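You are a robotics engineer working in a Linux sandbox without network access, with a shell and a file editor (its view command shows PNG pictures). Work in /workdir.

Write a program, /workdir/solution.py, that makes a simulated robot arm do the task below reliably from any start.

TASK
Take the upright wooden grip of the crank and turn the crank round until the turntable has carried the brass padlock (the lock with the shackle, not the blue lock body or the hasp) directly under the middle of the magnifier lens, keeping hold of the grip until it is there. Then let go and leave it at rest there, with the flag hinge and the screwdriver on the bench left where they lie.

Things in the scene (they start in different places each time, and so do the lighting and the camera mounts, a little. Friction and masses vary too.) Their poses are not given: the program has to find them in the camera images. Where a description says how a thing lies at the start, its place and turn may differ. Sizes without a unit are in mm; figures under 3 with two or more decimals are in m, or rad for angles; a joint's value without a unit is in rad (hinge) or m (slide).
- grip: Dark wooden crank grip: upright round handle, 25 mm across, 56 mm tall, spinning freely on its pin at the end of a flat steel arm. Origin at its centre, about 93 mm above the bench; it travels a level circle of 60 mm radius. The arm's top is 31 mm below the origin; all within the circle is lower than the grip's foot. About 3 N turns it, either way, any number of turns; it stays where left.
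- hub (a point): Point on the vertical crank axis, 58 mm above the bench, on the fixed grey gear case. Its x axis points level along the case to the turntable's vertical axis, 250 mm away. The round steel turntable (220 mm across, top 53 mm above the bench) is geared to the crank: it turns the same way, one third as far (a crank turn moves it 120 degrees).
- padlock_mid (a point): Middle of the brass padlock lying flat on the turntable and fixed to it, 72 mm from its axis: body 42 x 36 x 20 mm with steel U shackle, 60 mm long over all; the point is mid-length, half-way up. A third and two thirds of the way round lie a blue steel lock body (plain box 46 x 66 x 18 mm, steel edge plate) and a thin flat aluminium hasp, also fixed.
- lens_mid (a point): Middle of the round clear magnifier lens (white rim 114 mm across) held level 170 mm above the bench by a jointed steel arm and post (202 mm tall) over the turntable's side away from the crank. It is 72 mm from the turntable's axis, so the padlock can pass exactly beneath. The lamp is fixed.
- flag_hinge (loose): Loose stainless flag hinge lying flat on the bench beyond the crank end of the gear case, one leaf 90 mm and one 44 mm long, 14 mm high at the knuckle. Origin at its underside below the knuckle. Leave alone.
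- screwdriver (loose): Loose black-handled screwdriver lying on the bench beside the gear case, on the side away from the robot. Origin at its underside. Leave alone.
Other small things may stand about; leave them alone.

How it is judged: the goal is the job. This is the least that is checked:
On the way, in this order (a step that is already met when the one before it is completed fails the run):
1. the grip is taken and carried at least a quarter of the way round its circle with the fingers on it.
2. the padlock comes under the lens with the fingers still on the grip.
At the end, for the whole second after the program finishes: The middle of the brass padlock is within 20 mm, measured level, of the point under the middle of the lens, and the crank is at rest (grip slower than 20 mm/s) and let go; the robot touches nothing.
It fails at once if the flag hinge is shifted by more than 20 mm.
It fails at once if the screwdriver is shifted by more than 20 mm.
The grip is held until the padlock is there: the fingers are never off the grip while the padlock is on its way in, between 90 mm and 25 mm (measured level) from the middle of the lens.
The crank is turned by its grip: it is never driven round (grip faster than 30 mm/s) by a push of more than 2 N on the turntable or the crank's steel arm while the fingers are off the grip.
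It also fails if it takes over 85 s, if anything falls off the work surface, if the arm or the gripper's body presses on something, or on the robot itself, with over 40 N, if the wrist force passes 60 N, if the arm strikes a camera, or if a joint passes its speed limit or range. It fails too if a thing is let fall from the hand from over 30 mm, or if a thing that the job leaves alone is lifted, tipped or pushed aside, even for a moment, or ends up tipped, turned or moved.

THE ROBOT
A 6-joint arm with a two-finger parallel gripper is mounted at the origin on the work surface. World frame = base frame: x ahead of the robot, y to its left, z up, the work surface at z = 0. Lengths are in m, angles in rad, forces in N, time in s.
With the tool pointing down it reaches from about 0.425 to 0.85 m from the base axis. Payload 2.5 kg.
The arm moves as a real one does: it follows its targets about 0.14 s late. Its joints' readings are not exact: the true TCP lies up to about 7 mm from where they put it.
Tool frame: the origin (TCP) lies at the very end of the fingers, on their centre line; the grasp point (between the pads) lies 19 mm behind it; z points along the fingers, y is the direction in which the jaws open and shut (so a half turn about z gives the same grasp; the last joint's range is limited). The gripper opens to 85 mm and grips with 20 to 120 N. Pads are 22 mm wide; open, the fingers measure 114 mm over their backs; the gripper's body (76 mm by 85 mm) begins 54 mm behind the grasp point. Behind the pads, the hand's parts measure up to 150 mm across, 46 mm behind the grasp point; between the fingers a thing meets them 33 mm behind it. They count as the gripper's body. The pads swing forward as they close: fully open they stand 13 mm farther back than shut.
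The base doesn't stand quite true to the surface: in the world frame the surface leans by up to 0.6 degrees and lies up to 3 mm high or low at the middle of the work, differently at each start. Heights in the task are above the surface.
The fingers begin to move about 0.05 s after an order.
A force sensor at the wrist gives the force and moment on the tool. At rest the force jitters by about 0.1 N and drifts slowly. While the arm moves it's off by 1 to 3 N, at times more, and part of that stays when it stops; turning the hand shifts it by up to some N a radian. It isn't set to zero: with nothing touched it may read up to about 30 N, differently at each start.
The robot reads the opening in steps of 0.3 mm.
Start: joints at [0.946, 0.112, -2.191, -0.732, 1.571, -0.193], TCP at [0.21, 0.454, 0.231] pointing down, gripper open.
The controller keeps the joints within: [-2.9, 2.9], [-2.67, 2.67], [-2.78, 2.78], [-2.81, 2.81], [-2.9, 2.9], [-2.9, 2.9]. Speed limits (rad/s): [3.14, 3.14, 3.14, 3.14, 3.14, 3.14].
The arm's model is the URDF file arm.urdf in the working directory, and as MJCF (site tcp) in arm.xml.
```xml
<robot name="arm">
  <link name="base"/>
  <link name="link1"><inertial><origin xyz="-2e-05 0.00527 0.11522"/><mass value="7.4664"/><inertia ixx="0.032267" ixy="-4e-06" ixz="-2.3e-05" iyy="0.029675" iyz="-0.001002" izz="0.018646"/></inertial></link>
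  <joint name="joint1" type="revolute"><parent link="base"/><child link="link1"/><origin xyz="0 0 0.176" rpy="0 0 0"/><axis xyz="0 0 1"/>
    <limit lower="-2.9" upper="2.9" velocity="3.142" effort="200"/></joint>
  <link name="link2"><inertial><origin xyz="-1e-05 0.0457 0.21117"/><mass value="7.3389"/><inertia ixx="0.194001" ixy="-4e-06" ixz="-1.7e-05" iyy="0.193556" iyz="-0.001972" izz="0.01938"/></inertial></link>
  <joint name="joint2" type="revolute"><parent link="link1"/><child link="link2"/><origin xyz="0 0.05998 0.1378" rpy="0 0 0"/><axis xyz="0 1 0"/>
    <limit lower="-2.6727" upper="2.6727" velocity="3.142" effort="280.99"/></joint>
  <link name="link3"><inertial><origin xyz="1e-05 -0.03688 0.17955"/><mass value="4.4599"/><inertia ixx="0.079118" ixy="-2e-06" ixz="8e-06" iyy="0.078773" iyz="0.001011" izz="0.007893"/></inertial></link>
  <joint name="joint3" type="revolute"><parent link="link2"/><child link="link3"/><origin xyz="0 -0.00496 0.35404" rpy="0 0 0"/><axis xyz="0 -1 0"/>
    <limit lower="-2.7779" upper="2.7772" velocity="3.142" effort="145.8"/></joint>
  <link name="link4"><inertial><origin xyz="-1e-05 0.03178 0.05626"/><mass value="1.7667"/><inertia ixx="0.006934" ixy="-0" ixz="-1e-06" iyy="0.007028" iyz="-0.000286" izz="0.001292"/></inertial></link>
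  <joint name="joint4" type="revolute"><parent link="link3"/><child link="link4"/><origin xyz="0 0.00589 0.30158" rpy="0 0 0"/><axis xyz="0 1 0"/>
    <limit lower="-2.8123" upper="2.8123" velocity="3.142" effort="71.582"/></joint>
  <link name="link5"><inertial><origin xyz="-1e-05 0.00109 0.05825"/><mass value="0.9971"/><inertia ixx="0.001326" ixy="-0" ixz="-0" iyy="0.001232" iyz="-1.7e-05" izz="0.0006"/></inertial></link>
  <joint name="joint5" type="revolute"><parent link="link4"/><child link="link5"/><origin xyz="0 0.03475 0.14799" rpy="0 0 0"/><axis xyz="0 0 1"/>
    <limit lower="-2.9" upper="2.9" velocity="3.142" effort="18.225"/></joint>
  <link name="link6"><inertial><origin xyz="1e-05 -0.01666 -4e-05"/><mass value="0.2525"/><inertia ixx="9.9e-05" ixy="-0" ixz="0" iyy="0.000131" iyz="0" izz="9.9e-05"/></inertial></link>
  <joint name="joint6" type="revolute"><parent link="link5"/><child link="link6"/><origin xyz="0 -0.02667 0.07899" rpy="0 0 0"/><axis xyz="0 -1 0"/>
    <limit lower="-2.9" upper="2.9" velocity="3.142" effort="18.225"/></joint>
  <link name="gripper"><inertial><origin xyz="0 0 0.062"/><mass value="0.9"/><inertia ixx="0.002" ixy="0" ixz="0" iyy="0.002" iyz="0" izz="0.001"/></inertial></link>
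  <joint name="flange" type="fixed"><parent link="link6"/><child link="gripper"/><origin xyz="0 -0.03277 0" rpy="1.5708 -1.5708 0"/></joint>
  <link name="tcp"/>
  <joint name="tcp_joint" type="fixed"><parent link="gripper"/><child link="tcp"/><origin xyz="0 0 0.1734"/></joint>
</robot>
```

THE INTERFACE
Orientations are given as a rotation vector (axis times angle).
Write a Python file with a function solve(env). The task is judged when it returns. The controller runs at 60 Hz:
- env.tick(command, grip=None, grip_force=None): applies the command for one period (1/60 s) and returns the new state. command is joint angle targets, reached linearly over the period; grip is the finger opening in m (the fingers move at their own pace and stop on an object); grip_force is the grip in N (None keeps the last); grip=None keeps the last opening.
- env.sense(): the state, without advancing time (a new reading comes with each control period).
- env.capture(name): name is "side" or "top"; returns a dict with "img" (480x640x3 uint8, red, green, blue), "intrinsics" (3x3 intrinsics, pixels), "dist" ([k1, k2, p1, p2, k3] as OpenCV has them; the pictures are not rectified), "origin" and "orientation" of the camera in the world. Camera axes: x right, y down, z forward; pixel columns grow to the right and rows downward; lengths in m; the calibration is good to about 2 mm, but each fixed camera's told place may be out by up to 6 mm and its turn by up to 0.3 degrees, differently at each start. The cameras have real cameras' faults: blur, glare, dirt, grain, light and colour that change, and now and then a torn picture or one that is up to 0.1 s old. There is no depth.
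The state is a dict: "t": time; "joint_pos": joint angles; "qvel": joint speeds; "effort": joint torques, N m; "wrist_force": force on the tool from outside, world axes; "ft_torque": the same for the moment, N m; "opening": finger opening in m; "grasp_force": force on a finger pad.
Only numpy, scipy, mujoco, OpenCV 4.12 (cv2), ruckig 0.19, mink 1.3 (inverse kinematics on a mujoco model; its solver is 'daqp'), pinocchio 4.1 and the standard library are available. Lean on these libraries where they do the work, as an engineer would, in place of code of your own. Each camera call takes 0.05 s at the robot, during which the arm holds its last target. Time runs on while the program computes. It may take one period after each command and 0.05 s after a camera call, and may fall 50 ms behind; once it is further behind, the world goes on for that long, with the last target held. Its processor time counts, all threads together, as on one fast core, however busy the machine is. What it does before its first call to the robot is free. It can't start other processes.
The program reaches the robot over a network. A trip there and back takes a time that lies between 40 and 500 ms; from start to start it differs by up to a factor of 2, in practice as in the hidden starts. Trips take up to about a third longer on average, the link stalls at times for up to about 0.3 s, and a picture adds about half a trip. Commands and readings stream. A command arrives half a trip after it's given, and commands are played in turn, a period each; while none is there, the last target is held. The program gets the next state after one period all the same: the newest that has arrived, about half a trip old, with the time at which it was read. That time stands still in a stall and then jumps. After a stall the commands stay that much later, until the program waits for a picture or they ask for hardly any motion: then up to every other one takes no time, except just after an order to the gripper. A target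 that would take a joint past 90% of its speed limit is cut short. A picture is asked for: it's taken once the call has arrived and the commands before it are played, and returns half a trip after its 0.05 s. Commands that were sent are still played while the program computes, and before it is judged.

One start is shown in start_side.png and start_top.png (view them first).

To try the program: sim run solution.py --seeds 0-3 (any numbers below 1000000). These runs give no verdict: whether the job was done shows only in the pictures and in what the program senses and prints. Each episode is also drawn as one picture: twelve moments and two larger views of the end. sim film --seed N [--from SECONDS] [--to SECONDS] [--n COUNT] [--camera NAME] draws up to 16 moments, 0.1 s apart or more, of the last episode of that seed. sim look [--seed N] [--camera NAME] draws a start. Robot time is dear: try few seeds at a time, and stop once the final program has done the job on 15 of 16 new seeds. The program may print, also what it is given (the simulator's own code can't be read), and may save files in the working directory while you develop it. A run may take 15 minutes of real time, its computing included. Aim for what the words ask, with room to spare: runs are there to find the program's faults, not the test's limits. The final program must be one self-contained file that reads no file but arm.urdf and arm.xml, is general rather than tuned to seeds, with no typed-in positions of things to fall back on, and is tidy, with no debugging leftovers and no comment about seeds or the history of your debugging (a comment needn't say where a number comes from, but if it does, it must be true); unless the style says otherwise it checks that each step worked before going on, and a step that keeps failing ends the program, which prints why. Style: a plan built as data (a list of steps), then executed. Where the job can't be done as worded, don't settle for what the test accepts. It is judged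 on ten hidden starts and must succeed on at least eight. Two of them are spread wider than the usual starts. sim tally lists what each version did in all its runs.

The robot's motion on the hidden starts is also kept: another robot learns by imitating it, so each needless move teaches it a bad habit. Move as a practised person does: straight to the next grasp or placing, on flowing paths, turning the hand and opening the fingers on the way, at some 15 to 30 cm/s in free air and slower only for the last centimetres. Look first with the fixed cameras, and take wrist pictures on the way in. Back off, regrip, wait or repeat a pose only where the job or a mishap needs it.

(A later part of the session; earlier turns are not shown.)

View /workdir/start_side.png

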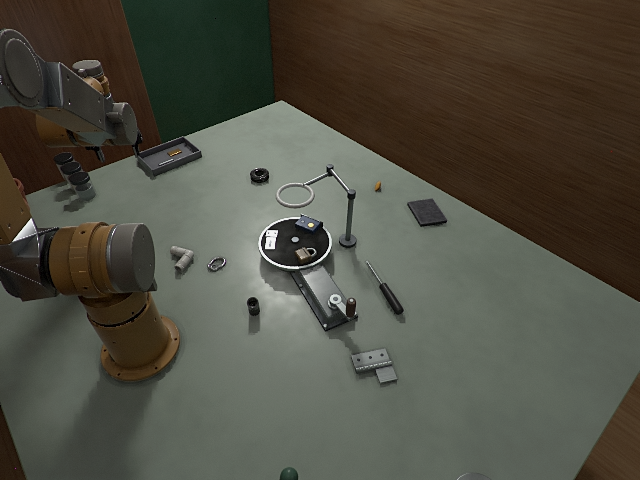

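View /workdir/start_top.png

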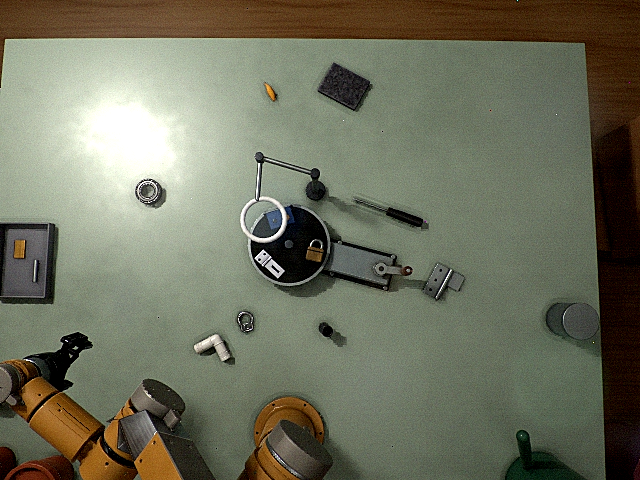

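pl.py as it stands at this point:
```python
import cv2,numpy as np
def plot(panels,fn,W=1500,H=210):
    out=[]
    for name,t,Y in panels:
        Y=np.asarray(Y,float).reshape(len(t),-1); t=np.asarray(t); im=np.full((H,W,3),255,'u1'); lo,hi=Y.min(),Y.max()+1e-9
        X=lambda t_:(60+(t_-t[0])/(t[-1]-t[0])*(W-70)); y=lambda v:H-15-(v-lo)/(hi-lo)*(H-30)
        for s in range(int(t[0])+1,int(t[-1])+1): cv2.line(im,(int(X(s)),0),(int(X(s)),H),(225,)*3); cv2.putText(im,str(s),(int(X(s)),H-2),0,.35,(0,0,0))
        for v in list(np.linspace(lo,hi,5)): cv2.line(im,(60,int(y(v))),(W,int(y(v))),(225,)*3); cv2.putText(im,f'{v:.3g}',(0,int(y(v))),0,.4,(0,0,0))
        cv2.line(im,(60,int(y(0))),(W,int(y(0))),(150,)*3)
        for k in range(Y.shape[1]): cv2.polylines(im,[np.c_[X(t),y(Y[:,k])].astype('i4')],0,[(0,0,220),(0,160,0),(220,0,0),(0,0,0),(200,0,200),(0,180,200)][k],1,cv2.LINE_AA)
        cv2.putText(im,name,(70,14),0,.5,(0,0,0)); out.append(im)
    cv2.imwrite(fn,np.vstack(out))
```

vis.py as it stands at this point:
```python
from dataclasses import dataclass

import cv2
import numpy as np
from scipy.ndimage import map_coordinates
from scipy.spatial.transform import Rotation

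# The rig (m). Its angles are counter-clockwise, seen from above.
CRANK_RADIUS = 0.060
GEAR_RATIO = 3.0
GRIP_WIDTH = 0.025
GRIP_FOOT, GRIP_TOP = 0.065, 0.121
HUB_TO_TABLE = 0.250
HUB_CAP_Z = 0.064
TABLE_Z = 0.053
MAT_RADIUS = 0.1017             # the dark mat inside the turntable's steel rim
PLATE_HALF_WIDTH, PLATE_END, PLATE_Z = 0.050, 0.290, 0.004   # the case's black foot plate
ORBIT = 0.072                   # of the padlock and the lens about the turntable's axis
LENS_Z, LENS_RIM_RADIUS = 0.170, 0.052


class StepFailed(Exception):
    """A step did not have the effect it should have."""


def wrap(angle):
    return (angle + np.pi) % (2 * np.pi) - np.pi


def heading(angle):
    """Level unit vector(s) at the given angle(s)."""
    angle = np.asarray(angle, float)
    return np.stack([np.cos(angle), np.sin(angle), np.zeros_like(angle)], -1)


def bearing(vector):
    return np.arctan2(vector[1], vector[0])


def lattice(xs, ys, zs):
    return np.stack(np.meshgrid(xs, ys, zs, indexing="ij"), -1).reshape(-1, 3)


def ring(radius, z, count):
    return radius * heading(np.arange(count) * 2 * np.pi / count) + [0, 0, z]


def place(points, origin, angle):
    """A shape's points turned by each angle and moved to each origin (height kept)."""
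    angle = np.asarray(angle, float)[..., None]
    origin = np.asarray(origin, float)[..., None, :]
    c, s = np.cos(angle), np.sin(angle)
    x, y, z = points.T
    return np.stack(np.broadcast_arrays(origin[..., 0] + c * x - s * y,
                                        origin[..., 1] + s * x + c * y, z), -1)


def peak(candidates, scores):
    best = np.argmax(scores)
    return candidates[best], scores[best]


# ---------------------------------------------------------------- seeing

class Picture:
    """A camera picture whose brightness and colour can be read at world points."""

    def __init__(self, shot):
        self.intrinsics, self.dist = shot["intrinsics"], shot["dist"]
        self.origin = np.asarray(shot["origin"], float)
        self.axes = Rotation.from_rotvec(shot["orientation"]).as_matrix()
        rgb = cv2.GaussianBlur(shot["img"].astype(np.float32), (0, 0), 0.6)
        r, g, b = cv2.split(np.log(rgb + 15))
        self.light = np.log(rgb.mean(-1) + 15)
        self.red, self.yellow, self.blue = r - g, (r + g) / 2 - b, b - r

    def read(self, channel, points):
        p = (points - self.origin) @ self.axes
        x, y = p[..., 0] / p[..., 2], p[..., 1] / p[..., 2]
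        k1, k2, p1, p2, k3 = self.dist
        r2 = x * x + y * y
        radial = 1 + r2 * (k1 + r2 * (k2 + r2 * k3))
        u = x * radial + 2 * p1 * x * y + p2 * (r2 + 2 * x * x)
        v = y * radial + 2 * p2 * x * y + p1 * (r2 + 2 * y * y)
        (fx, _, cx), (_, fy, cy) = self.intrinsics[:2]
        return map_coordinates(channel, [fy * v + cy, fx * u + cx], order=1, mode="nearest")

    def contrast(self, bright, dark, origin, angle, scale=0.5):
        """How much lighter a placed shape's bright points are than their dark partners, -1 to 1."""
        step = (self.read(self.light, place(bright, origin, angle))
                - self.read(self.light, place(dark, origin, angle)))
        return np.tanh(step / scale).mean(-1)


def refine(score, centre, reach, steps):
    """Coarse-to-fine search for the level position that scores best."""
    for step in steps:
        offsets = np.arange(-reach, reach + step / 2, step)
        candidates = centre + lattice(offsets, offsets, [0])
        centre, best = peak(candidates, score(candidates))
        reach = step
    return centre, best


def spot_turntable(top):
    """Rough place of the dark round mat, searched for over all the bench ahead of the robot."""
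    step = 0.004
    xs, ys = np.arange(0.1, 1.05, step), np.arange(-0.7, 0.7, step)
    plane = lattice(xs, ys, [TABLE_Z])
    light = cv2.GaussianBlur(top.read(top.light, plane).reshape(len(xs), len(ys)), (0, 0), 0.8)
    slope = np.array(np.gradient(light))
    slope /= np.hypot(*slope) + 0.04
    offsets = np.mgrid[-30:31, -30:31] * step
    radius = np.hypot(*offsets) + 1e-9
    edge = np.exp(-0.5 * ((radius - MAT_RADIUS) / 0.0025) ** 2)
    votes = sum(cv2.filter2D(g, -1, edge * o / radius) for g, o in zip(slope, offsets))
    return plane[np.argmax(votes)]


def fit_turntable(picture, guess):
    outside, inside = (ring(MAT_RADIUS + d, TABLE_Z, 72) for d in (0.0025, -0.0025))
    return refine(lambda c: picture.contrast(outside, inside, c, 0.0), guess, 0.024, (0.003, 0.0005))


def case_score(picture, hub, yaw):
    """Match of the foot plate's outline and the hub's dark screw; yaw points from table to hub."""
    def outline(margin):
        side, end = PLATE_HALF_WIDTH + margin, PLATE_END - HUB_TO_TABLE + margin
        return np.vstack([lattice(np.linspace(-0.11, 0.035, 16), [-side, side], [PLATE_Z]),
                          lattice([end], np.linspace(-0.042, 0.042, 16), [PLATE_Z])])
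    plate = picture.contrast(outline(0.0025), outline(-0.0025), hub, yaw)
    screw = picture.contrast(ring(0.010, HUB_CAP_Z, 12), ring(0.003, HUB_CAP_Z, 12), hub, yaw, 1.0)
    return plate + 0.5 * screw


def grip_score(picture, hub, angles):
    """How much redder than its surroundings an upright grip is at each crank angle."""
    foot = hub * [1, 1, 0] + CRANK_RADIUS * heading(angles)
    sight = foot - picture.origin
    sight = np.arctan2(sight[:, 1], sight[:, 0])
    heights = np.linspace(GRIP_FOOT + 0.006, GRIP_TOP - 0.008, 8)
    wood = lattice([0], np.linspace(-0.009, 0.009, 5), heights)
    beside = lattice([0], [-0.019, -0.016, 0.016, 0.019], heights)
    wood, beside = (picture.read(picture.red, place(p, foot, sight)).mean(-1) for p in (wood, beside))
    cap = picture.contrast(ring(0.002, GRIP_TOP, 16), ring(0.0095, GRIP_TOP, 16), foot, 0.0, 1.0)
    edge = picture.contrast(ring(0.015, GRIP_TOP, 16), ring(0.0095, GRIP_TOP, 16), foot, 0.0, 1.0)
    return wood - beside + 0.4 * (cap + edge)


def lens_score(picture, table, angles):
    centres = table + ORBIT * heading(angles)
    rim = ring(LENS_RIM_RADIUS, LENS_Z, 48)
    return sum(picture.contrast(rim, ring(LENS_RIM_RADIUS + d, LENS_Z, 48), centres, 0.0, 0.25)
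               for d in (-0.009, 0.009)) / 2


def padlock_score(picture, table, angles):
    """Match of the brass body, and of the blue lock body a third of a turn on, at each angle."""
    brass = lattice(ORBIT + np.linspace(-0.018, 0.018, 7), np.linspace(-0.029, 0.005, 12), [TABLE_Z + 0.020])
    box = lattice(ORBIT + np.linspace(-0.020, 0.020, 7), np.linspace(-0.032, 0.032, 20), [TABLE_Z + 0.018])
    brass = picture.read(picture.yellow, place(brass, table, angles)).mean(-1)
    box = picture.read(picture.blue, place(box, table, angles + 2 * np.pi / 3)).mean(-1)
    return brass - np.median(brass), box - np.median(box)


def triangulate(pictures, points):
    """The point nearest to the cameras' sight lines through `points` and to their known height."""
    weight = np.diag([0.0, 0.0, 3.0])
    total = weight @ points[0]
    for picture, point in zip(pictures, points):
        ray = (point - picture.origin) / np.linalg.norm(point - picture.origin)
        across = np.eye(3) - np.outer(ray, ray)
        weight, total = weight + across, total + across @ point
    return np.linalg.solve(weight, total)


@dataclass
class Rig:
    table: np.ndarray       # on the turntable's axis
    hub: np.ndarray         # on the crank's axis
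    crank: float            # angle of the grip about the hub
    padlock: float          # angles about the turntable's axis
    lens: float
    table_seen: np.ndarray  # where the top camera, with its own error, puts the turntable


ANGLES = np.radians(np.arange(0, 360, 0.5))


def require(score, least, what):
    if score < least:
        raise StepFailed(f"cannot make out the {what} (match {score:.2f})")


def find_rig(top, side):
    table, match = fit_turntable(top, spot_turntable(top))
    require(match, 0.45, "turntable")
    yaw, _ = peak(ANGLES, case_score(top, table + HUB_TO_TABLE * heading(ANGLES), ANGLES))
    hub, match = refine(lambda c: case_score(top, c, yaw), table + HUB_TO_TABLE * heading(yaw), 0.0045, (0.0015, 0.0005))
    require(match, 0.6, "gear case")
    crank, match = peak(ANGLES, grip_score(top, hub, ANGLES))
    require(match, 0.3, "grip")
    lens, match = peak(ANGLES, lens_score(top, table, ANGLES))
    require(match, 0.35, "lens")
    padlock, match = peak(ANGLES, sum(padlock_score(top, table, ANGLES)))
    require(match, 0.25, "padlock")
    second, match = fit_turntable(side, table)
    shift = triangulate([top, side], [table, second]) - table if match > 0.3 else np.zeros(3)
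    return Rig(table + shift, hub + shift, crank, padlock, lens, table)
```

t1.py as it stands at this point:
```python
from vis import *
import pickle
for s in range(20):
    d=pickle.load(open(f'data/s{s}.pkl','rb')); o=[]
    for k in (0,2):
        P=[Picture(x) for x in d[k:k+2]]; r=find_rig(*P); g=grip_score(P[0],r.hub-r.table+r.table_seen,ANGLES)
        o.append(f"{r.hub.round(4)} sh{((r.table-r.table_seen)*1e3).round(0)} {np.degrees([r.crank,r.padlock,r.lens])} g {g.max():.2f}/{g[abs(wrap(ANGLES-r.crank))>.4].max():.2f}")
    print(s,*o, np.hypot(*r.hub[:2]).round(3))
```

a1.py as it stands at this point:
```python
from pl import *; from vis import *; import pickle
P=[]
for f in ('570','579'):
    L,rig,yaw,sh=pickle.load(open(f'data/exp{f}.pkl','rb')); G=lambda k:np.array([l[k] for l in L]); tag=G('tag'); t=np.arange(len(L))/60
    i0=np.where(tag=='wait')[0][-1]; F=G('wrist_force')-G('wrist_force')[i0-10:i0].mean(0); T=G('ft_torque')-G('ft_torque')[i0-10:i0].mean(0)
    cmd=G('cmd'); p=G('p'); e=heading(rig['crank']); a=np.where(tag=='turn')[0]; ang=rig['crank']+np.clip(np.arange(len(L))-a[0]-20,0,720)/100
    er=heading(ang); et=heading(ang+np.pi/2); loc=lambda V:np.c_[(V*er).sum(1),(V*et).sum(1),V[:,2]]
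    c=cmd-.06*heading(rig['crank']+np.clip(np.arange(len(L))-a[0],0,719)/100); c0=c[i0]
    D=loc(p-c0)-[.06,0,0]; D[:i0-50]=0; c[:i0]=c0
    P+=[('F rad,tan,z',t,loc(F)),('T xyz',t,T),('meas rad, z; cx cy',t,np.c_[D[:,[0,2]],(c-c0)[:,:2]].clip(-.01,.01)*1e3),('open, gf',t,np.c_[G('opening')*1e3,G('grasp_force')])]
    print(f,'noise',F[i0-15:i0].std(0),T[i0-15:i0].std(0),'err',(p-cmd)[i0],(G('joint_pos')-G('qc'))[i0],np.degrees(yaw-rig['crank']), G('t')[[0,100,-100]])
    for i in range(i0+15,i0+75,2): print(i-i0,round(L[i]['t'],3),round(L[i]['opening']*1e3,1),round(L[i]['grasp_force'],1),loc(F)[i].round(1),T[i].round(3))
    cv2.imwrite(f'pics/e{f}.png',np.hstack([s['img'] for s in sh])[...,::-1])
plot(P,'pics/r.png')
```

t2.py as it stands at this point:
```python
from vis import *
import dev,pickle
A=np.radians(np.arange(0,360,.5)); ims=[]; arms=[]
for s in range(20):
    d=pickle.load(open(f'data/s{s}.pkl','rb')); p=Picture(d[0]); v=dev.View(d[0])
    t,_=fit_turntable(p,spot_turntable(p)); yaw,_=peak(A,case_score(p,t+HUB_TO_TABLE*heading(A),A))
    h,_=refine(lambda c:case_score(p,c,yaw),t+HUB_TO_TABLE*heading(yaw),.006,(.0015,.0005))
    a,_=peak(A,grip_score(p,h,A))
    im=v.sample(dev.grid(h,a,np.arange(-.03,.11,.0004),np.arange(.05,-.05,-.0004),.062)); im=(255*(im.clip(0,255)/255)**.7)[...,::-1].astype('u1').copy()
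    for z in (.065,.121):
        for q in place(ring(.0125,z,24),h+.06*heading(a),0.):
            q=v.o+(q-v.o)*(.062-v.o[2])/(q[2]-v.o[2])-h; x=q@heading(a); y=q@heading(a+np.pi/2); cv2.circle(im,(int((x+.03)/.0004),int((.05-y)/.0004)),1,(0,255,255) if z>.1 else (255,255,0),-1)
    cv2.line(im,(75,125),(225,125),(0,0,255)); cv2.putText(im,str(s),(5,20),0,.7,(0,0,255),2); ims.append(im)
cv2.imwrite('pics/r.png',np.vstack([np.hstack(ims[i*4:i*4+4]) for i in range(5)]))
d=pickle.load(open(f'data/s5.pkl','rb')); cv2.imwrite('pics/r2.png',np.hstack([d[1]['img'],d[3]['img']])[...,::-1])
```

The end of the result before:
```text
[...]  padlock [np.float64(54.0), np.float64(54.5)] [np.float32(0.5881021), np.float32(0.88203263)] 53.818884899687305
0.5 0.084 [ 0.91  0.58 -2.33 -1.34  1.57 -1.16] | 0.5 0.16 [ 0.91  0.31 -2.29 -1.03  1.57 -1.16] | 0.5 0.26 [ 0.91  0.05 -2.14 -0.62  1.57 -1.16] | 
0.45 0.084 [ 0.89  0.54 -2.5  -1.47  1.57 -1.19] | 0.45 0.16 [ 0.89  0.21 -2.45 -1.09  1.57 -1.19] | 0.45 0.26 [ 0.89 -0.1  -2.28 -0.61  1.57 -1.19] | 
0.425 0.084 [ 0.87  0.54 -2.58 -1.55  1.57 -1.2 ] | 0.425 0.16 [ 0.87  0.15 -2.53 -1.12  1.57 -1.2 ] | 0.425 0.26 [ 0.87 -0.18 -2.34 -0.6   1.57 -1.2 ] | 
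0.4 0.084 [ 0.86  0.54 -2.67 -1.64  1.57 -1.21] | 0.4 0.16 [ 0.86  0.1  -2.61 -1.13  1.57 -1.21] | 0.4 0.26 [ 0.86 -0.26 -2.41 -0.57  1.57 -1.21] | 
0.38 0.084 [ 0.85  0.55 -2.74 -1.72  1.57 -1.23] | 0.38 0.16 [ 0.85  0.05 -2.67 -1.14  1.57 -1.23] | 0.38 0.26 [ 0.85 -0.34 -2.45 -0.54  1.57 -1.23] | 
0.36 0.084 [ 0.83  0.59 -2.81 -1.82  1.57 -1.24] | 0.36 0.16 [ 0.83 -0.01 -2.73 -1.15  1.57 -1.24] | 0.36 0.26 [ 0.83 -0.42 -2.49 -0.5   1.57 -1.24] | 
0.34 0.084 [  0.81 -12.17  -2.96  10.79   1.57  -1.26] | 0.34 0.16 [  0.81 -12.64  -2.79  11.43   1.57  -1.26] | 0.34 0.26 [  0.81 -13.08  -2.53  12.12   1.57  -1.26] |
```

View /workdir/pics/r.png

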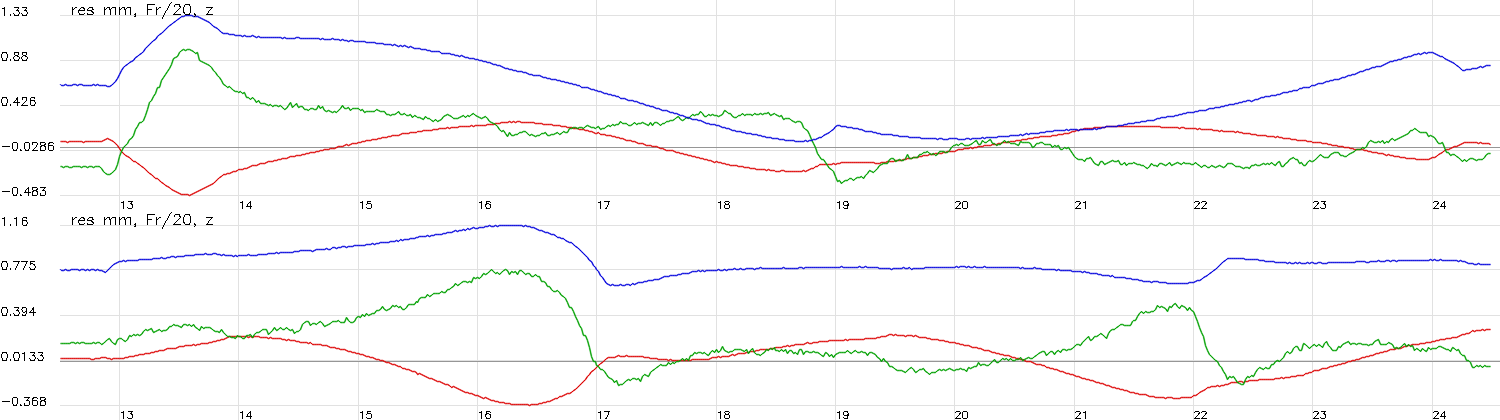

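```bash
cd /workdir; cat > solution.py <<'E'
"""Crank the turntable until the brass padlock lies under the magnifier lens.

The fixed cameras give the crank's axis and the angles of the grip, the padlock and the lens.
The hand takes the grip from above and leads it round its circle, learning the circle's exact
centre from its own motion. A picture confirms the result before the hand lets go.
The job is the list of steps in build_plan(), carried out by execute().
"""
from dataclasses import dataclass, field
from typing import Callable

import cv2
import mink
import mujoco
import numpy as np
from ruckig import InputParameter, OutputParameter, Result, Ruckig
from scipy.interpolate import BSpline
from scipy.ndimage import map_coordinates
from scipy.spatial.transform import Rotation

# The rig. Lengths are in m; angles are in rad, counter-clockwise seen from above.
CRANK_RADIUS = 0.060
GEAR_RATIO = 3.0
GRIP_FOOT, GRIP_TOP = 0.065, 0.121
HUB_TO_TABLE = 0.250
HUB_SCREW_Z = 0.064
TABLE_Z = 0.053
MAT_RADIUS = 0.1017         # the dark mat inside the turntable's steel rim
PLATE_HALF_WIDTH, PLATE_PAST_HUB, PLATE_Z = 0.050, 0.040, 0.004     # the case's black foot plate
ORBIT = 0.072               # of the padlock and of the lens about the turntable's axis
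LENS_Z, LENS_RIM_RADIUS = 0.170, 0.052

# The hand.
GRASP_Z = 0.084             # fingertips above the steel arm, palm above the grip's top
CLEAR_Z = 0.155             # fingertips above the grip
CRUISE_Z = 0.255            # fingertips above the lamp
OPEN_WIDTH = 0.065
HELD_WIDTH = 0.0235         # the opening that is read with the grip squeezed
GRIP_FORCE = 40.0
HAND_STIFFNESS = 40e3       # N/m, of what bends between the joints' sensors and the crank

# Motion. Limits are (speed, acceleration, jerk).
DT = 1 / 60
TRAVEL_LIMITS = (0.28, 0.5, 2.5)
CRANK_LIMITS = (2.0, 2.0, 8.0)
CRANK_FIRST_SPEED = 0.5     # rad/s, until the circle has been felt
YIELD_RATE = 1e-4           # m/s per N, outward and upward, while cranking
EASE_FORCE, STOP_FORCE = 25.0, 45.0

LEAST_TURN = np.radians(160)    # of the crank: a quarter turn before the padlock nears the lens
AIM_TOLERANCE = 0.009
TRIES = 3

UP = np.array([0.0, 0.0, 1.0])
LEVEL = np.array([1.0, 1.0, 0.0])
ANGLES = np.radians(np.arange(0, 360, 0.5))


class StepFailed(Exception):
    """A step did not have the effect it should have."""


class GripMissing(StepFailed):
    """The grip is not between the fingers."""


class GripOffCentre(StepFailed):
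    """The fingers have caught the grip with the edges of their pads."""


# ---------------------------------------------------------------- geometry

def wrap(angle):
    return (angle + np.pi) % (2 * np.pi) - np.pi


def heading(angle):
    """Level unit vector(s) at the given angle(s)."""
    angle = np.asarray(angle, float)
    return np.stack([np.cos(angle), np.sin(angle), np.zeros_like(angle)], -1)


def bearing(vector):
    return np.arctan2(vector[1], vector[0])


def lattice(xs, ys, zs):
    return np.stack(np.meshgrid(xs, ys, zs, indexing="ij"), -1).reshape(-1, 3)


def ring(radius, z, count):
    return radius * heading(np.arange(count) * 2 * np.pi / count) + z * UP


def place(points, origin, angle):
    """A shape's points turned by each angle and moved level to each origin."""
    angle = np.asarray(angle, float)[..., None]
    origin = np.asarray(origin, float)[..., None, :]
    c, s = np.cos(angle), np.sin(angle)
    x, y, z = points.T
    return np.stack(np.broadcast_arrays(origin[..., 0] + c * x - s * y,
                                        origin[..., 1] + s * x + c * y, z), -1)


# ---------------------------------------------------------------- seeing

class Picture:
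    """A camera picture whose brightness and colour can be read at world points."""

    def __init__(self, shot):
        self.intrinsics, self.dist = shot["intrinsics"], shot["dist"]
        self.origin = np.asarray(shot["origin"], float)
        self.axes = Rotation.from_rotvec(shot["orientation"]).as_matrix()
        rgb = cv2.GaussianBlur(shot["img"].astype(np.float32), (0, 0), 0.6) + 15
        r, g, b = cv2.split(np.log(rgb))
        self.light = np.log(rgb.mean(-1))
        self.red, self.yellow, self.blue = r - g, (r + g) / 2 - b, b - r

    def read(self, channel, points):
        p = (points - self.origin) @ self.axes
        x, y = p[..., 0] / p[..., 2], p[..., 1] / p[..., 2]
        k1, k2, p1, p2, k3 = self.dist
        r2 = x * x + y * y
        radial = 1 + r2 * (k1 + r2 * (k2 + r2 * k3))
        u = x * radial + 2 * p1 * x * y + p2 * (r2 + 2 * x * x)
        v = y * radial + 2 * p2 * x * y + p1 * (r2 + 2 * y * y)
        (fx, _, cx), (_, fy, cy) = self.intrinsics[:2]
        return map_coordinates(channel, [fy * v + cy, fx * u + cx], order=1, mode="nearest")

    def contrast(self, bright, dark, origin, angle=0.0, scale=0.5):
        """How much lighter a placed shape's bright points are than their dark partners, -1 to 1."""
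        step = (self.read(self.light, place(bright, origin, angle))
                - self.read(self.light, place(dark, origin, angle)))
        return np.tanh(step / scale).mean(-1)


def peak(candidates, scores):
    best = np.argmax(scores)
    return candidates[best], scores[best]


def refine(score, centre, reach, steps):
    """Coarse-to-fine search for the level position that scores best."""
    for step in steps:
        offsets = np.arange(-reach, reach + step / 2, step)
        candidates = centre + lattice(offsets, offsets, [0])
        centre, best = peak(candidates, score(candidates))
        reach = step
    return centre, best


def accept(found, least, what):
    value, match = found
    if match < least:
        raise StepFailed(f"cannot make out the {what} (match {match:.2f})")
    return value


def spot_turntable(top):
    """Rough place of the dark round mat, searched for over the bench ahead of the robot."""
    step = 0.004
    xs, ys = np.arange(0.1, 1.05, step), np.arange(-0.7, 0.7, step)
    plane = lattice(xs, ys, [TABLE_Z])
    light = cv2.GaussianBlur(top.read(top.light, plane).reshape(len(xs), len(ys)), (0, 0), 0.8)
    slope = np.array(np.gradient(light))
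    slope /= np.hypot(*slope) + 0.04
    offsets = np.mgrid[-30:31, -30:31] * step
    radius = np.hypot(*offsets) + 1e-9
    edge = np.exp(-0.5 * ((radius - MAT_RADIUS) / 0.0025) ** 2)
    votes = sum(cv2.filter2D(g, -1, edge * o / radius) for g, o in zip(slope, offsets))
    return plane[np.argmax(votes)]


def fit_turntable(picture, guess):
    rim, mat = (ring(MAT_RADIUS + d, TABLE_Z, 72) for d in (0.0025, -0.0025))
    return refine(lambda c: picture.contrast(rim, mat, c), guess, 0.024, (0.003, 0.0005))


def fit_hub(top, table):
    """The crank's axis, from the outline of the case's foot plate and the hub's dark screw."""
    def outline(margin):
        side = PLATE_HALF_WIDTH + margin
        return np.vstack([lattice(np.linspace(-0.11, 0.035, 16), [-side, side], [PLATE_Z]),
                          lattice([PLATE_PAST_HUB + margin], np.linspace(-0.042, 0.042, 16), [PLATE_Z])])

    def score(hub, yaw):
        plate = top.contrast(outline(0.0025), outline(-0.0025), hub, yaw)
        screw = top.contrast(ring(0.010, HUB_SCREW_Z, 12), ring(0.003, HUB_SCREW_Z, 12), hub, yaw, 1.0)
        return plate + 0.5 * screw

    yaw, _ = peak(ANGLES, score(table + HUB_TO_TABLE * heading(ANGLES), ANGLES))
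    return refine(lambda c: score(c, yaw), table + HUB_TO_TABLE * heading(yaw), 0.0045, (0.0015, 0.0005))


def fit_crank(top, hub):
    """The crank's angle, from the grip's red-brown wood and its dark top with a bright cap."""
    feet = hub + CRANK_RADIUS * heading(ANGLES)
    sight = bearing((feet - top.origin).T)
    heights = np.linspace(GRIP_FOOT + 0.006, GRIP_TOP - 0.008, 8)
    wood, beside = (top.read(top.red, place(lattice([0], across, heights), feet, sight)).mean(-1)
                    for across in (np.linspace(-0.009, 0.009, 5), [-0.019, -0.016, 0.016, 0.019]))
    crown = sum(top.contrast(ring(radius, GRIP_TOP, 16), ring(0.0095, GRIP_TOP, 16), feet, scale=1.0)
                for radius in (0.002, 0.015))
    return peak(ANGLES, wood - beside + 0.4 * crown)


def fit_lens(top, table):
    """The lens's angle about the turntable's axis, from its white rim."""
    centres = table + ORBIT * heading(ANGLES)
    rim = ring(LENS_RIM_RADIUS, LENS_Z, 48)
    sides = [top.contrast(rim, ring(LENS_RIM_RADIUS + d, LENS_Z, 48), centres, scale=0.25)
             for d in (-0.009, 0.009)]
    return peak(ANGLES, np.mean(sides, 0))


def fit_padlock(top, table, angles):
    """The padlock's angle, from its brass body and the blue lock body a third of a turn on."""
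    def patch(channel, half_width, start, end, height, turn):
        across = ORBIT + np.linspace(-half_width, half_width, 7)
        inside, beyond = (
            top.read(channel, place(lattice(across, along, [TABLE_Z + height]), table, angles + turn)).mean(-1)
            for along in (np.linspace(start + 0.001, end - 0.001, 14), [start - 0.008, start - 0.004, end + 0.004, end + 0.008]))
        return inside - beyond

    brass = patch(top.yellow, 0.018, -0.030, 0.006, 0.020, 0.0)     # the shackle leads, counter-clockwise
    blue = patch(top.blue, 0.020, -0.033, 0.033, 0.018, 2 * np.pi / 3)
    return peak(angles, brass + blue)


def triangulate(pictures, points):
    """The point nearest to the cameras' sight lines through `points` and to their known height."""
    weight = 3.0 * np.outer(UP, UP)
    total = weight @ points[0]
    for picture, point in zip(pictures, points):
        ray = (point - picture.origin) / np.linalg.norm(point - picture.origin)
        across = np.eye(3) - np.outer(ray, ray)
        weight, total = weight + across, total + across @ point
    return np.linalg.solve(weight, total)


@dataclass
class Rig:
    """What the cameras saw."""
    hub: np.ndarray         # the crank's axis, at bench height
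    table: np.ndarray       # the turntable's axis, as the top camera alone puts it
    crank: float            # the grip's angle about the hub
    padlock: float          # angles about the turntable's axis
    lens: float

    def grasp_point(self):
        return self.hub + CRANK_RADIUS * heading(self.crank) + GRASP_Z * UP


def find_rig(top, side):
    """Measure the rig from above; the side camera, if it sees well, evens out the calibration error."""
    table = accept(fit_turntable(top, spot_turntable(top)), 0.4, "turntable")
    hub = accept(fit_hub(top, table), 0.6, "gear case")
    crank = accept(fit_crank(top, hub), 0.3, "grip")
    lens = accept(fit_lens(top, table), 0.35, "lens")
    padlock = accept(fit_padlock(top, table, ANGLES), 0.2, "padlock")
    table_from_side, match = fit_turntable(side, table)
    if match > 0.3:
        hub = hub + triangulate([top, side], [table, table_from_side]) - table
    return Rig(hub * LEVEL, table, crank, padlock, lens)


# ---------------------------------------------------------------- moving

class Ramp:
    """A jerk-limited move of one coordinate, a value per period; its speed limit may change on the way."""

    def __init__(self, start, end, limits):
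        self.generator, self.input, self.output = Ruckig(1, DT), InputParameter(1), OutputParameter(1)
        self.input.current_position, self.input.target_position = [start], [end]
        self.input.max_velocity, self.input.max_acceleration, self.input.max_jerk = ([x] for x in limits)

    def limit_speed(self, speed):
        self.input.max_velocity = [speed]

    def __iter__(self):
        result = Result.Working
        while result == Result.Working:
            result = self.generator.update(self.input, self.output)
            self.output.pass_to_input(self.input)
            yield self.output.new_position[0]


class Arm:
    """The robot with its hand pointing down. `yaw` is the bearing along which the jaws move."""

    def __init__(self, env):
        model = mujoco.MjModel.from_xml_path("arm.xml")
        self.env = env
        self.commanded, self.sensed = mink.Configuration(model), mink.Configuration(model)
        self.task = mink.FrameTask("tcp", "site", position_cost=1.0, orientation_cost=0.3)
        self.limits = [mink.ConfigurationLimit(model)]
        self.take_in(env.sense())
        self.commanded.update(self.state["joint_pos"])
        self.target = self.position
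        self.yaw = bearing(self.pose(self.commanded).rotation().as_matrix()[:, 1])
        self.force_zero = self.state["wrist_force"]

    @staticmethod
    def pose(configuration):
        return configuration.get_transform_frame_to_world("tcp", "site")

    def take_in(self, state):
        self.state = state
        self.sensed.update(state["joint_pos"])
        self.position = self.pose(self.sensed).translation()

    @property
    def force(self):
        return self.state["wrist_force"] - self.force_zero

    def holding(self):
        return self.state["grasp_force"] > GRIP_FORCE / 4 and abs(self.state["opening"] - HELD_WIDTH) < 0.006

    def tick(self, target, **fingers):
        """Send the TCP to `target` for one period."""
        jaws = heading(self.yaw)
        rotation = mink.SO3.from_matrix(np.column_stack([np.cross(jaws, -UP), jaws, -UP]))
        self.task.set_target(mink.SE3.from_rotation_and_translation(rotation, target))
        for _ in range(2):
            velocity = mink.solve_ik(self.commanded, [self.task], DT, "daqp", damping=1e-8, limits=self.limits)
            self.commanded.integrate_inplace(velocity, DT)
        if np.linalg.norm(self.pose(self.commanded).translation() - target) > 0.002:
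            raise StepFailed(f"{target.round(3)} is out of reach")
        self.target = target
        self.take_in(self.env.tick(self.commanded.q, **fingers))

    def hold_until(self, done, timeout=2.5, **fingers):
        """Stay put until `done()`, and tell whether it came true."""
        for _ in range(round(timeout / DT)):
            self.tick(self.target, **fingers)
            if done():
                return True
        return False

    def arrived(self, tolerance=0.004):
        return np.linalg.norm(self.position - self.target) < tolerance

    def follow(self, path, yaw, **fingers):
        """Run along a finely sampled path, turning the hand to `yaw` on the way."""
        lengths = np.r_[0, np.cumsum(np.linalg.norm(np.diff(path, axis=0), axis=1))]
        first_yaw = self.yaw
        for done in Ramp(0.0, lengths[-1], TRAVEL_LIMITS):
            share = min(1.0, done / (0.85 * lengths[-1] + 1e-9))
            self.yaw = first_yaw + (yaw - first_yaw) * share ** 2 * (3 - 2 * share)
            self.tick(np.array([np.interp(done, lengths, axis) for axis in path.T]), **fingers)

    def shift_to(self, goal):
        self.follow(np.array([self.target, goal]), self.yaw)

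    def swing_to(self, goal, yaw, **fingers):
        """Arc round the base and over the lamp, rising and sinking plumb while near the rig."""
        start, end = (np.array([bearing(p), np.hypot(p[0], p[1]), p[2]]) for p in (self.target, goal))
        lead = min(0.4, 0.13 / np.linalg.norm(goal - self.target))

        def aloft(share):
            return (start + share * (end - start)) * LEVEL + CRUISE_Z * UP

        def plumb(point, share):
            heights = [CLEAR_Z - 0.02, CLEAR_Z + 0.02, CRUISE_Z - 0.01] if point[2] < CLEAR_Z else []
            return [point] + [point * LEVEL + z * UP for z in heights] + [aloft(share)]

        controls = np.array(plumb(start, lead) + plumb(end, 1 - lead)[::-1])
        knots = np.r_[0, 0, 0, np.linspace(0, 1, len(controls) - 2), 1, 1, 1]
        angle, radius, z = BSpline(knots, controls, 3)(np.linspace(0, 1, 2000)).T
        self.follow(radius[:, None] * heading(angle) + z[:, None] * UP, yaw, **fingers)


class Circle:
    """Kalman estimate of the centre of the circle on which the crank keeps the hand."""

    def __init__(self, hand, angle):
        """`hand` holds the grip, and the crank stands at about `angle`."""
        self.centre = (hand - CRANK_RADIUS * heading(angle)) * LEVEL
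        outward, along = heading(angle), heading(angle + np.pi / 2)
        self.covariance = 0.0005 ** 2 * np.outer(outward, outward) + 0.003 ** 2 * np.outer(along, along)
        self.angle = angle      # as measured, counted through whole turns
        self.felt = 0.0         # how much arc has been measured

    def update(self, hand, force):
        spoke = (hand + force / HAND_STIFFNESS - self.centre) * LEVEL
        radius = np.linalg.norm(spoke)
        outward = spoke / radius
        step = wrap(bearing(spoke) - self.angle)
        self.angle += step
        self.felt += abs(step)
        self.covariance += 0.0004 ** 2 * abs(step) * np.diag(LEVEL)
        gain = self.covariance @ outward / (outward @ self.covariance @ outward + 0.001 ** 2)
        self.centre = self.centre + gain * (radius - CRANK_RADIUS)
        self.covariance -= np.outer(gain, outward @ self.covariance)


# ---------------------------------------------------------------- the steps

@dataclass
class Job:
    """What the steps share."""
    arm: Arm
    home: np.ndarray        # where the hand started: out of the cameras' way
    home_yaw: float
    rig: Rig = None
    circle: Circle = None
    angle: float = 0.0      # the crank angle last commanded
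    goal: float = 0.0       # the crank angle that puts the padlock under the lens
    carried: float = 0.0    # how far the crank has been turned


def look(job):
    """Find the rig and choose the shorter way round for the padlock."""
    env = job.arm.env
    rig = job.rig = find_rig(Picture(env.capture("top")), Picture(env.capture("side")))
    turn = GEAR_RATIO * wrap(rig.lens - rig.padlock)
    if job.carried + abs(turn) < LEAST_TURN:
        turn -= np.copysign(2 * np.pi * GEAR_RATIO, turn)
    job.goal = rig.crank + turn


def reach(job):
    """Bring the jaws round the grip, to close along its circle: the way in which it can give."""
    arm, point = job.arm, job.rig.grasp_point()
    unturned = job.home_yaw + bearing(point) - bearing(job.home)
    yaw = unturned + wrap(2 * (job.rig.crank + np.pi / 2 - unturned)) / 2
    arm.swing_to(point, yaw, grip=OPEN_WIDTH)


def take(job):
    """Close the fingers, and note how far the first finger to touch has moved the crank."""
    arm, rig = job.arm, job.rig
    states = []

    def shut():
        states.append(arm.state)
        return arm.state["opening"] < 0.005 or all(s["grasp_force"] > GRIP_FORCE / 2 for s in states[-4:])

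    arm.hold_until(shut, grip=0.0, grip_force=GRIP_FORCE)
    first = next((i for i, s in enumerate(states) if s["grasp_force"] > 0.3), None)
    if not first:
        raise GripMissing("the fingers did not close on the grip")
    arm.force_zero = np.median([s["wrist_force"] for s in states[:first][-7:]], axis=0)
    outward, along = heading(rig.crank), heading(rig.crank + np.pi / 2)
    gap = (states[first - 1]["opening"] + states[first]["opening"]) / 2 - HELD_WIDTH
    push = np.mean([s["wrist_force"] for s in states[first:first + 2]], axis=0) - arm.force_zero
    job.angle = rig.crank - np.sign(push @ along) * np.clip(gap / 2 - 0.0005, 0, 0.012) / CRANK_RADIUS

    if arm.state["opening"] < HELD_WIDTH - 0.001 or abs(arm.force @ outward) > 15:
        squeeze = max(((s["wrist_force"] - arm.force_zero) @ outward for s in states[first:]), key=abs)
        rig.hub = arm.target * LEVEL - CRANK_RADIUS * heading(job.angle) - np.sign(squeeze) * 0.010 * outward
        rig.crank = job.angle
        raise GripOffCentre("the grip is at the edge of the pads")
    if not arm.holding() or not arm.arrived():
        raise GripMissing("the fingers closed, but not on the grip")
    job.circle = Circle(arm.position, job.angle)


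def recentre(job):
    job.arm.shift_to(job.rig.grasp_point())


def turn_crank(job):
    """Lead the grip round to the goal, giving way to forces across its path."""
    arm, circle = job.arm, job.circle
    centre = (arm.target - CRANK_RADIUS * heading(job.angle)) * LEVEL
    radius, height = CRANK_RADIUS, arm.target[2]
    ramp = Ramp(job.angle, job.goal, CRANK_LIMITS)
    ramp.limit_speed(CRANK_FIRST_SPEED)
    for angle in ramp:
        force, load = arm.force, np.linalg.norm(arm.force)
        if not arm.holding():
            raise GripMissing("the grip slipped out of the fingers")
        if load > STOP_FORCE:
            raise GripMissing(f"the crank binds ({load:.0f} N)")
        circle.update(arm.position, force)
        centre = centre + (circle.centre - centre) * DT / 0.15
        radius += YIELD_RATE * DT * (force @ heading(circle.angle))
        height += YIELD_RATE * DT * force[2]
        speed = min(CRANK_LIMITS[0], CRANK_FIRST_SPEED + 3.0 * circle.felt)
        ramp.limit_speed(CRANK_FIRST_SPEED if load > EASE_FORCE else speed)
        job.carried += abs(angle - job.angle)
        job.angle = angle
        arm.tick(centre + radius * heading(angle) + height * UP)


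def crank(job):
    """Turn the crank, then see where the padlock is while still holding the grip."""
    arm, rig = job.arm, job.rig
    turn_crank(job)
    for _ in range(10):
        arm.tick(arm.target)
    top = Picture(arm.env.capture("top"))
    nearby = rig.lens + np.radians(np.arange(-45, 45.1, 0.5))
    miss = accept(fit_padlock(top, rig.table, nearby), 0.12, "padlock under the lens") - rig.lens
    if abs(miss) * ORBIT > AIM_TOLERANCE:
        job.goal -= GEAR_RATIO * miss
        raise StepFailed(f"the padlock is {abs(miss) * ORBIT * 1000:.0f} mm from the middle of the lens")
    print(f"the padlock is under the lens, {abs(miss) * ORBIT * 1000:.1f} mm from its middle")


def let_go(job):
    arm = job.arm
    if not arm.hold_until(lambda: arm.state["opening"] > HELD_WIDTH + 0.015, grip=OPEN_WIDTH):
        raise StepFailed("the fingers did not open")


def lift(job):
    arm = job.arm
    arm.shift_to(arm.target * LEVEL + CLEAR_Z * UP)
    if not arm.hold_until(arm.arrived):
        raise StepFailed("the hand did not rise clear of the grip")


def stand_clear(job):
    arm = job.arm
    arm.swing_to(job.home, job.home_yaw)
    if not arm.hold_until(arm.arrived):
        raise StepFailed("the arm did not get out of the cameras' way")


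# ---------------------------------------------------------------- the plan

@dataclass
class Step:
    """An action that raises StepFailed unless it worked, and the steps that mend each kind of failure."""
    name: str
    action: Callable[[Job], None]
    remedies: dict = field(default_factory=dict)


class GaveUp(Exception):
    """A step kept failing."""


def build_plan():
    find = Step("find the rig", look)
    approach = Step("reach for the grip", reach)
    release = Step("let go", let_go)
    afresh = [release, Step("stand clear", stand_clear), find, approach]
    grasp = Step("take the grip", take, {GripOffCentre: [release, Step("centre the hand", recentre)],
                                         GripMissing: afresh})
    turn = Step("crank the padlock under the lens", crank, {GripMissing: afresh + [grasp]})
    return [find, approach, grasp, turn, release, Step("lift the hand clear", lift)]


def execute(plan, job):
    for step in plan:
        for attempt in range(1, TRIES + 1):
            try:
                step.action(job)
                break
            except StepFailed as failure:
                if attempt == TRIES:
                    raise GaveUp(f"'{step.name}' failed {TRIES} times: {failure}") from failure
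                print(f"'{step.name}': {failure}; trying again")
                execute(step.remedies.get(type(failure), []), job)


def solve(env):
    arm = Arm(env)
    try:
        execute(build_plan(), Job(arm, home=arm.target, home_yaw=arm.yaw))
    except GaveUp as reason:
        print(f"stopped: {reason}")
E
cat > t1.py <<'E'
from solution import *
import pickle
for s in range(20):
    d=pickle.load(open(f'data/s{s}.pkl','rb')); o=[]
    for k in (0,2):
        P=[Picture(x) for x in d[k:k+2]]; r=find_rig(*P)
        o.append(f"{r.hub.round(4)} {np.degrees([r.crank,r.padlock,r.lens])} pad {fit_padlock(P[0],r.table,ANGLES)[1]:.2f}/{fit_padlock(P[0],r.table,ANGLES[abs(wrap(ANGLES-r.padlock))>.5])[1]:.2f}")
    print(s,*o)
class E:
    def __init__(s): s.q=np.array([0.946, 0.112, -2.191, -0.732, 1.571, -0.193]); s.Q=[]
    def sense(s): return dict(joint_pos=s.q,wrist_force=np.zeros(3))
    def tick(s,q,**k): s.q=q.copy(); s.Q.append(s.q); P.append(a.target); return s.sense()
import time
P=[];e=E(); a=Arm(e); t=time.time(); reach(Job(a,a.target,a.yaw,r)); print((time.time()-t)/len(P),len(P)/60, abs(np.diff(e.Q,axis=0)).max(0)*60)
g=r.grasp_point()
for i in range(0,len(P)-1,8): print(i,round(np.hypot(*(P[i]-g)[:2]),3),P[i][2].round(3),(np.linalg.norm(P[i+1]-P[i])*60).round(3))
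E
python3 t1.py
cat > mk.py <<'E'
import sys
open('dbg.py','w').write(open('solution.py').read()+'''

import pickle as _p
_solve=solve
class _Spy:
    def __init__(s,e): s.e=e; s.log=[]; s.shots=[]; s.job=None; s.tag=''
    def sense(s): return s.e.sense()
    def capture(s,n): c=s.e.capture(n); s.shots.append(dict(c)); return c
    def tick(s,q,**k):
        st=s.e.tick(q,**k); j=s.job; c=j.circle
        s.log.append(dict(st,qc=np.array(q),cmd=j.arm.target,p=j.arm.position,F=j.arm.force,tag=s.tag,centre=None if c is None else c.centre,ang=None if c is None else c.angle,yaw=j.arm.yaw,ca=j.angle)); return st
_execute=execute
def execute(plan,job):
    spy=job.arm.env; spy.job=job
    for s in plan:
        spy.tag=s.name; _execute([s],job)
INJECT
def solve(env):
    spy=_Spy(env); _solve(spy); t=env.sense()['t']
    for i in range(20): env.tick(spy.log[-1]['qc']) if spy.log else None
    spy.capture('top')
    k=int(abs(spy.shots[0]['origin'][0]*1e7+spy.shots[0]['origin'][1]*1e9))%100000
    print('id',k,'t',t)
    _p.dump((spy.log,spy.shots,spy.job.rig.__dict__ if spy.job.rig else None,spy.job.goal),open(f'/workdir/data/r{k}.pkl','wb'))
'''.replace('INJECT',sys.argv[1] if len(sys.argv)>1 else ''))
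E
cat > an.py <<'E'
import re,sys,pickle,dev
from pl import *; from solution import *
txt=open('run.log').read(); P=[]; ims=[]
for s,k in re.findall(r'seed (\d+):.*?id (\d+)',txt,re.S):
    L,sh,rig,goal=pickle.load(open(f'data/r{k}.pkl','rb')); C=[l for l in L if l['tag'].startswith('crank') and l['ang'] is not None]; G=lambda k:np.array([l[k] for l in C])
    if C:
        t=np.arange(len(C))/60; a=G('ang'); F=G('F'); Fl=np.c_[(F*heading(a)).sum(1),(F*heading(a+np.pi/2)).sum(1),F[:,2]]; c=G('centre'); y=C[0]['yaw']
        off=np.linalg.lstsq(np.c_[F@heading(y),F@heading(y-np.pi/2),np.ones(len(F))],G('ft_torque')[:,2],rcond=None)[0][0]*1e3
        tg=heading(rig['crank']+np.pi/2)
        rc=np.hypot(*(G('cmd')-c)[:,:2].T)-.06
        P+=[(f'{s} F rad,tan,z; 10*speed',t,np.c_[Fl,np.gradient(G('ca'))*600])]
        if len(sys.argv)>1: P+=[('cx cy rcmd z',t,np.c_[(c-c[-1])[:,:2],rc,G('cmd')[:,2]-.084]*1e3)]
        top=Picture(sh[-1]); pa,m=fit_padlock(top,rig['table'],rig['lens']+np.radians(np.arange(-45,45,.5)))
        print(s,f"turn {np.degrees(goal-rig['crank']):.0f} hub r {np.hypot(*rig['hub'][:2]):.3f} Fmax {np.linalg.norm(F,axis=1).max():.1f} padoff {off:.1f} tan err {(c[-1]-rig['hub'])@tg*1e3:.1f} after touch {(c[-1]-c[0])@tg*1e3:.1f} open {G('opening').min()*1e3:.1f}-{G('opening').max()*1e3:.1f} gf {G('grasp_force').min():.0f} final miss {(pa-rig['lens'])*72:.1f} m {m:.2f}", {g[:5]:round(sum(l['tag']==g for l in L)/60,1) for g in dict.fromkeys(l['tag'] for l in L)})
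    v=dev.View(sh[-1]); lc=rig['table']+ORBIT*heading(rig['lens'])
    im=v.sample(dev.grid(lc,rig['lens'],np.arange(-.19,.09,.0008),np.arange(.12,-.12,-.0008),.073)); im=(255*(im.clip(0,255)/255)**.8)[...,::-1].astype('u1').copy()
    cv2.circle(im,(237,150),25,(0,0,255)); cv2.circle(im,(237,150),1,(0,0,255),-1)
    for q in place(ring(.052,.17,30),lc,0.):
        q=v.o+(q-v.o)*(.073-v.o[2])/(q[2]-v.o[2])-lc; cv2.circle(im,(int((q@heading(rig['lens'])+.19)/.0008),int((.12-q@heading(rig['lens']+np.pi/2))/.0008)),1,(255,0,0),-1)
    cv2.putText(im,s,(5,20),0,.7,(0,0,255),2); ims.append(im)
plot(P,'pics/r.png',H=210 if len(P)<=8 else 130)
while len(ims)%4: ims.append(ims[0]*0)
cv2.imwrite('pics/r2.png',np.vstack([np.hstack(ims[i:i+4]) for i in range(0,len(ims),4)]))
E
```

```text
0 [ 0.571  -0.0903  0.    ] [333. 289. 100.] pad 0.73/0.49 [ 0.5708 -0.0902  0.    ] [333.  289.  100.5] pad 0.73/0.50
1 [0.5795 0.0173 0.    ] [232.5 276.5 112. ] pad 1.42/0.26 [0.5795 0.0173 0.    ] [232.5 276.5 112. ] pad 1.42/0.26
2 [ 0.4234 -0.2059  0.    ] [317. 260.  28.] pad 1.10/0.31 [ 0.4245 -0.2063  0.    ] [317. 261.  28.] pad 1.09/0.33
3 [ 0.4504 -0.326   0.    ] [222.5 248.5  65.5] pad 1.19/0.36 [ 0.4504 -0.326   0.    ] [222.5 248.5  65.5] pad 1.19/0.36
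4 [ 0.627 -0.135  0.   ] [347.  289.   62.5] pad 0.99/0.29 [ 0.6269 -0.1351  0.    ] [346.5 288.5  63. ] pad 0.96/0.28
5 [ 0.4876 -0.1563  0.    ] [231.  246.   46.5] pad 1.01/0.35 [ 0.4876 -0.1561  0.    ] [231.  246.   46.5] pad 1.02/0.35
6 [ 0.491  -0.1104  0.    ] [149.5 205.5  43. ] pad 1.69/0.33 [ 0.491  -0.1104  0.    ] [149.5 205.5  43. ] pad 1.69/0.37
7 [ 0.5667 -0.129   0.    ] [349.5 288.  101.5] pad 1.12/0.58 [ 0.567  -0.1289  0.    ] [349.5 288.5 101. ] pad 1.14/0.58
8 [0.5333 0.0207 0.    ] [210.  239.5  67. ] pad 1.57/0.35 [0.5333 0.0207 0.    ] [210.  239.5  67. ] pad 1.67/0.35
9 [ 0.6237 -0.2377  0.    ] [235.5 258.5 111.5] pad 1.22/0.25 [ 0.6237 -0.2377  0.    ] [235.  259.  111.5] pad 1.31/0.33
10 [ 0.5281 -0.0874  0.    ] [188.  229.   87.5] pad 1.63/0.36 [ 0.5281 -0.0874  0.    ] [188.5 229.   87.5] pad 1.63/0.37
11 [ 0.5235 -0.2255  0.    ] [274.  253.   44.5] pad 0.68/0.21 [ 0.5237 -0.2255  0.    ] [274. 253.  44.] pad 0.73/0.19
12 [ 0.4672 -0.0692  0.    ] [257.5 263.   62. ] pad 1.13/0.32 [ 0.467  -0.0691  0.    ] [257.5 263.   62. ] pad 1.14/0.33
13 [ 0.5615 -0.1671  0.    ] [253.5 250.   43. ] pad 1.00/0.46 [ 0.5615 -0.1671  0.    ] [253.5 250.   43. ] pad 0.99/0.46
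14 [ 0.5327 -0.1877  0.    ] [230.  264.5 111.5] pad 1.34/0.27 [ 0.5327 -0.1882  0.    ] [229.5 264.5 112. ] pad 1.38/0.27
15 [ 0.572  -0.0132  0.    ] [238. 251.  68.] pad 0.90/0.25 [ 0.5715 -0.0137  0.    ] [238. 251.  68.] pad 0.89/0.25
16 [ 0.4735 -0.0564  0.    ] [277.  257.5  87. ] pad 1.17/0.24 [ 0.4745 -0.0559  0.    ] [275.5 257.5  87. ] pad 1.20/0.25
17 [ 0.4545 -0.2531  0.    ] [248.  240.   63.5] pad 1.29/0.27 [ 0.4567 -0.2516  0.    ] [248. 240.  64.] pad 1.28/0.28
18 [ 0.5962 -0.2535  0.    ] [289.5 260.   72.5] pad 0.79/0.43 [ 0.5962 -0.2535  0.    ] [289.5 260.   72.5] pad 0.80/0.44
19 [ 0.5638 -0.1143  0.    ] [243.  251.5  77. ] pad 1.51/0.37 [ 0.5638 -0.1143  0.    ] [243.  251.5  77. ] pad 1.51/0.38
0.00044126510620117186 4.0 [5.37404166e-01 6.88480453e-01 3.36782116e-01 9.75417492e-01
 1.76510385e-06 5.27210913e-01]
0 0.703 0.231 0.001
8 0.702 0.231 0.031
16 0.696 0.233 0.096
24 0.684 0.235 0.162
32 0.664 0.239 0.229
40 0.638 0.242 0.274
48 0.608 0.245 0.28
56 0.577 0.248 0.28
64 0.546 0.25 0.28
72 0.513 0.251 0.28
80 0.48 0.252 0.28
88 0.447 0.253 0.28
96 0.412 0.254 0.28
104 0.378 0.254 0.28
112 0.342 0.254 0.28
120 0.307 0.254 0.28
128 0.271 0.254 0.28
136 0.235 0.253 0.28
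144 0.198 0.253 0.28
152 0.161 0.252 0.28
160 0.124 0.251 0.28
168 0.087 0.248 0.28
176 0.05 0.244 0.28
184 0.016 0.229 0.28
192 0.001 0.196 0.28
200 0.0 0.16 0.262
208 0.0 0.128 0.203
216 0.0 0.105 0.136
224 0.0 0.09 0.07
232 0.0 0.085 0.014
```

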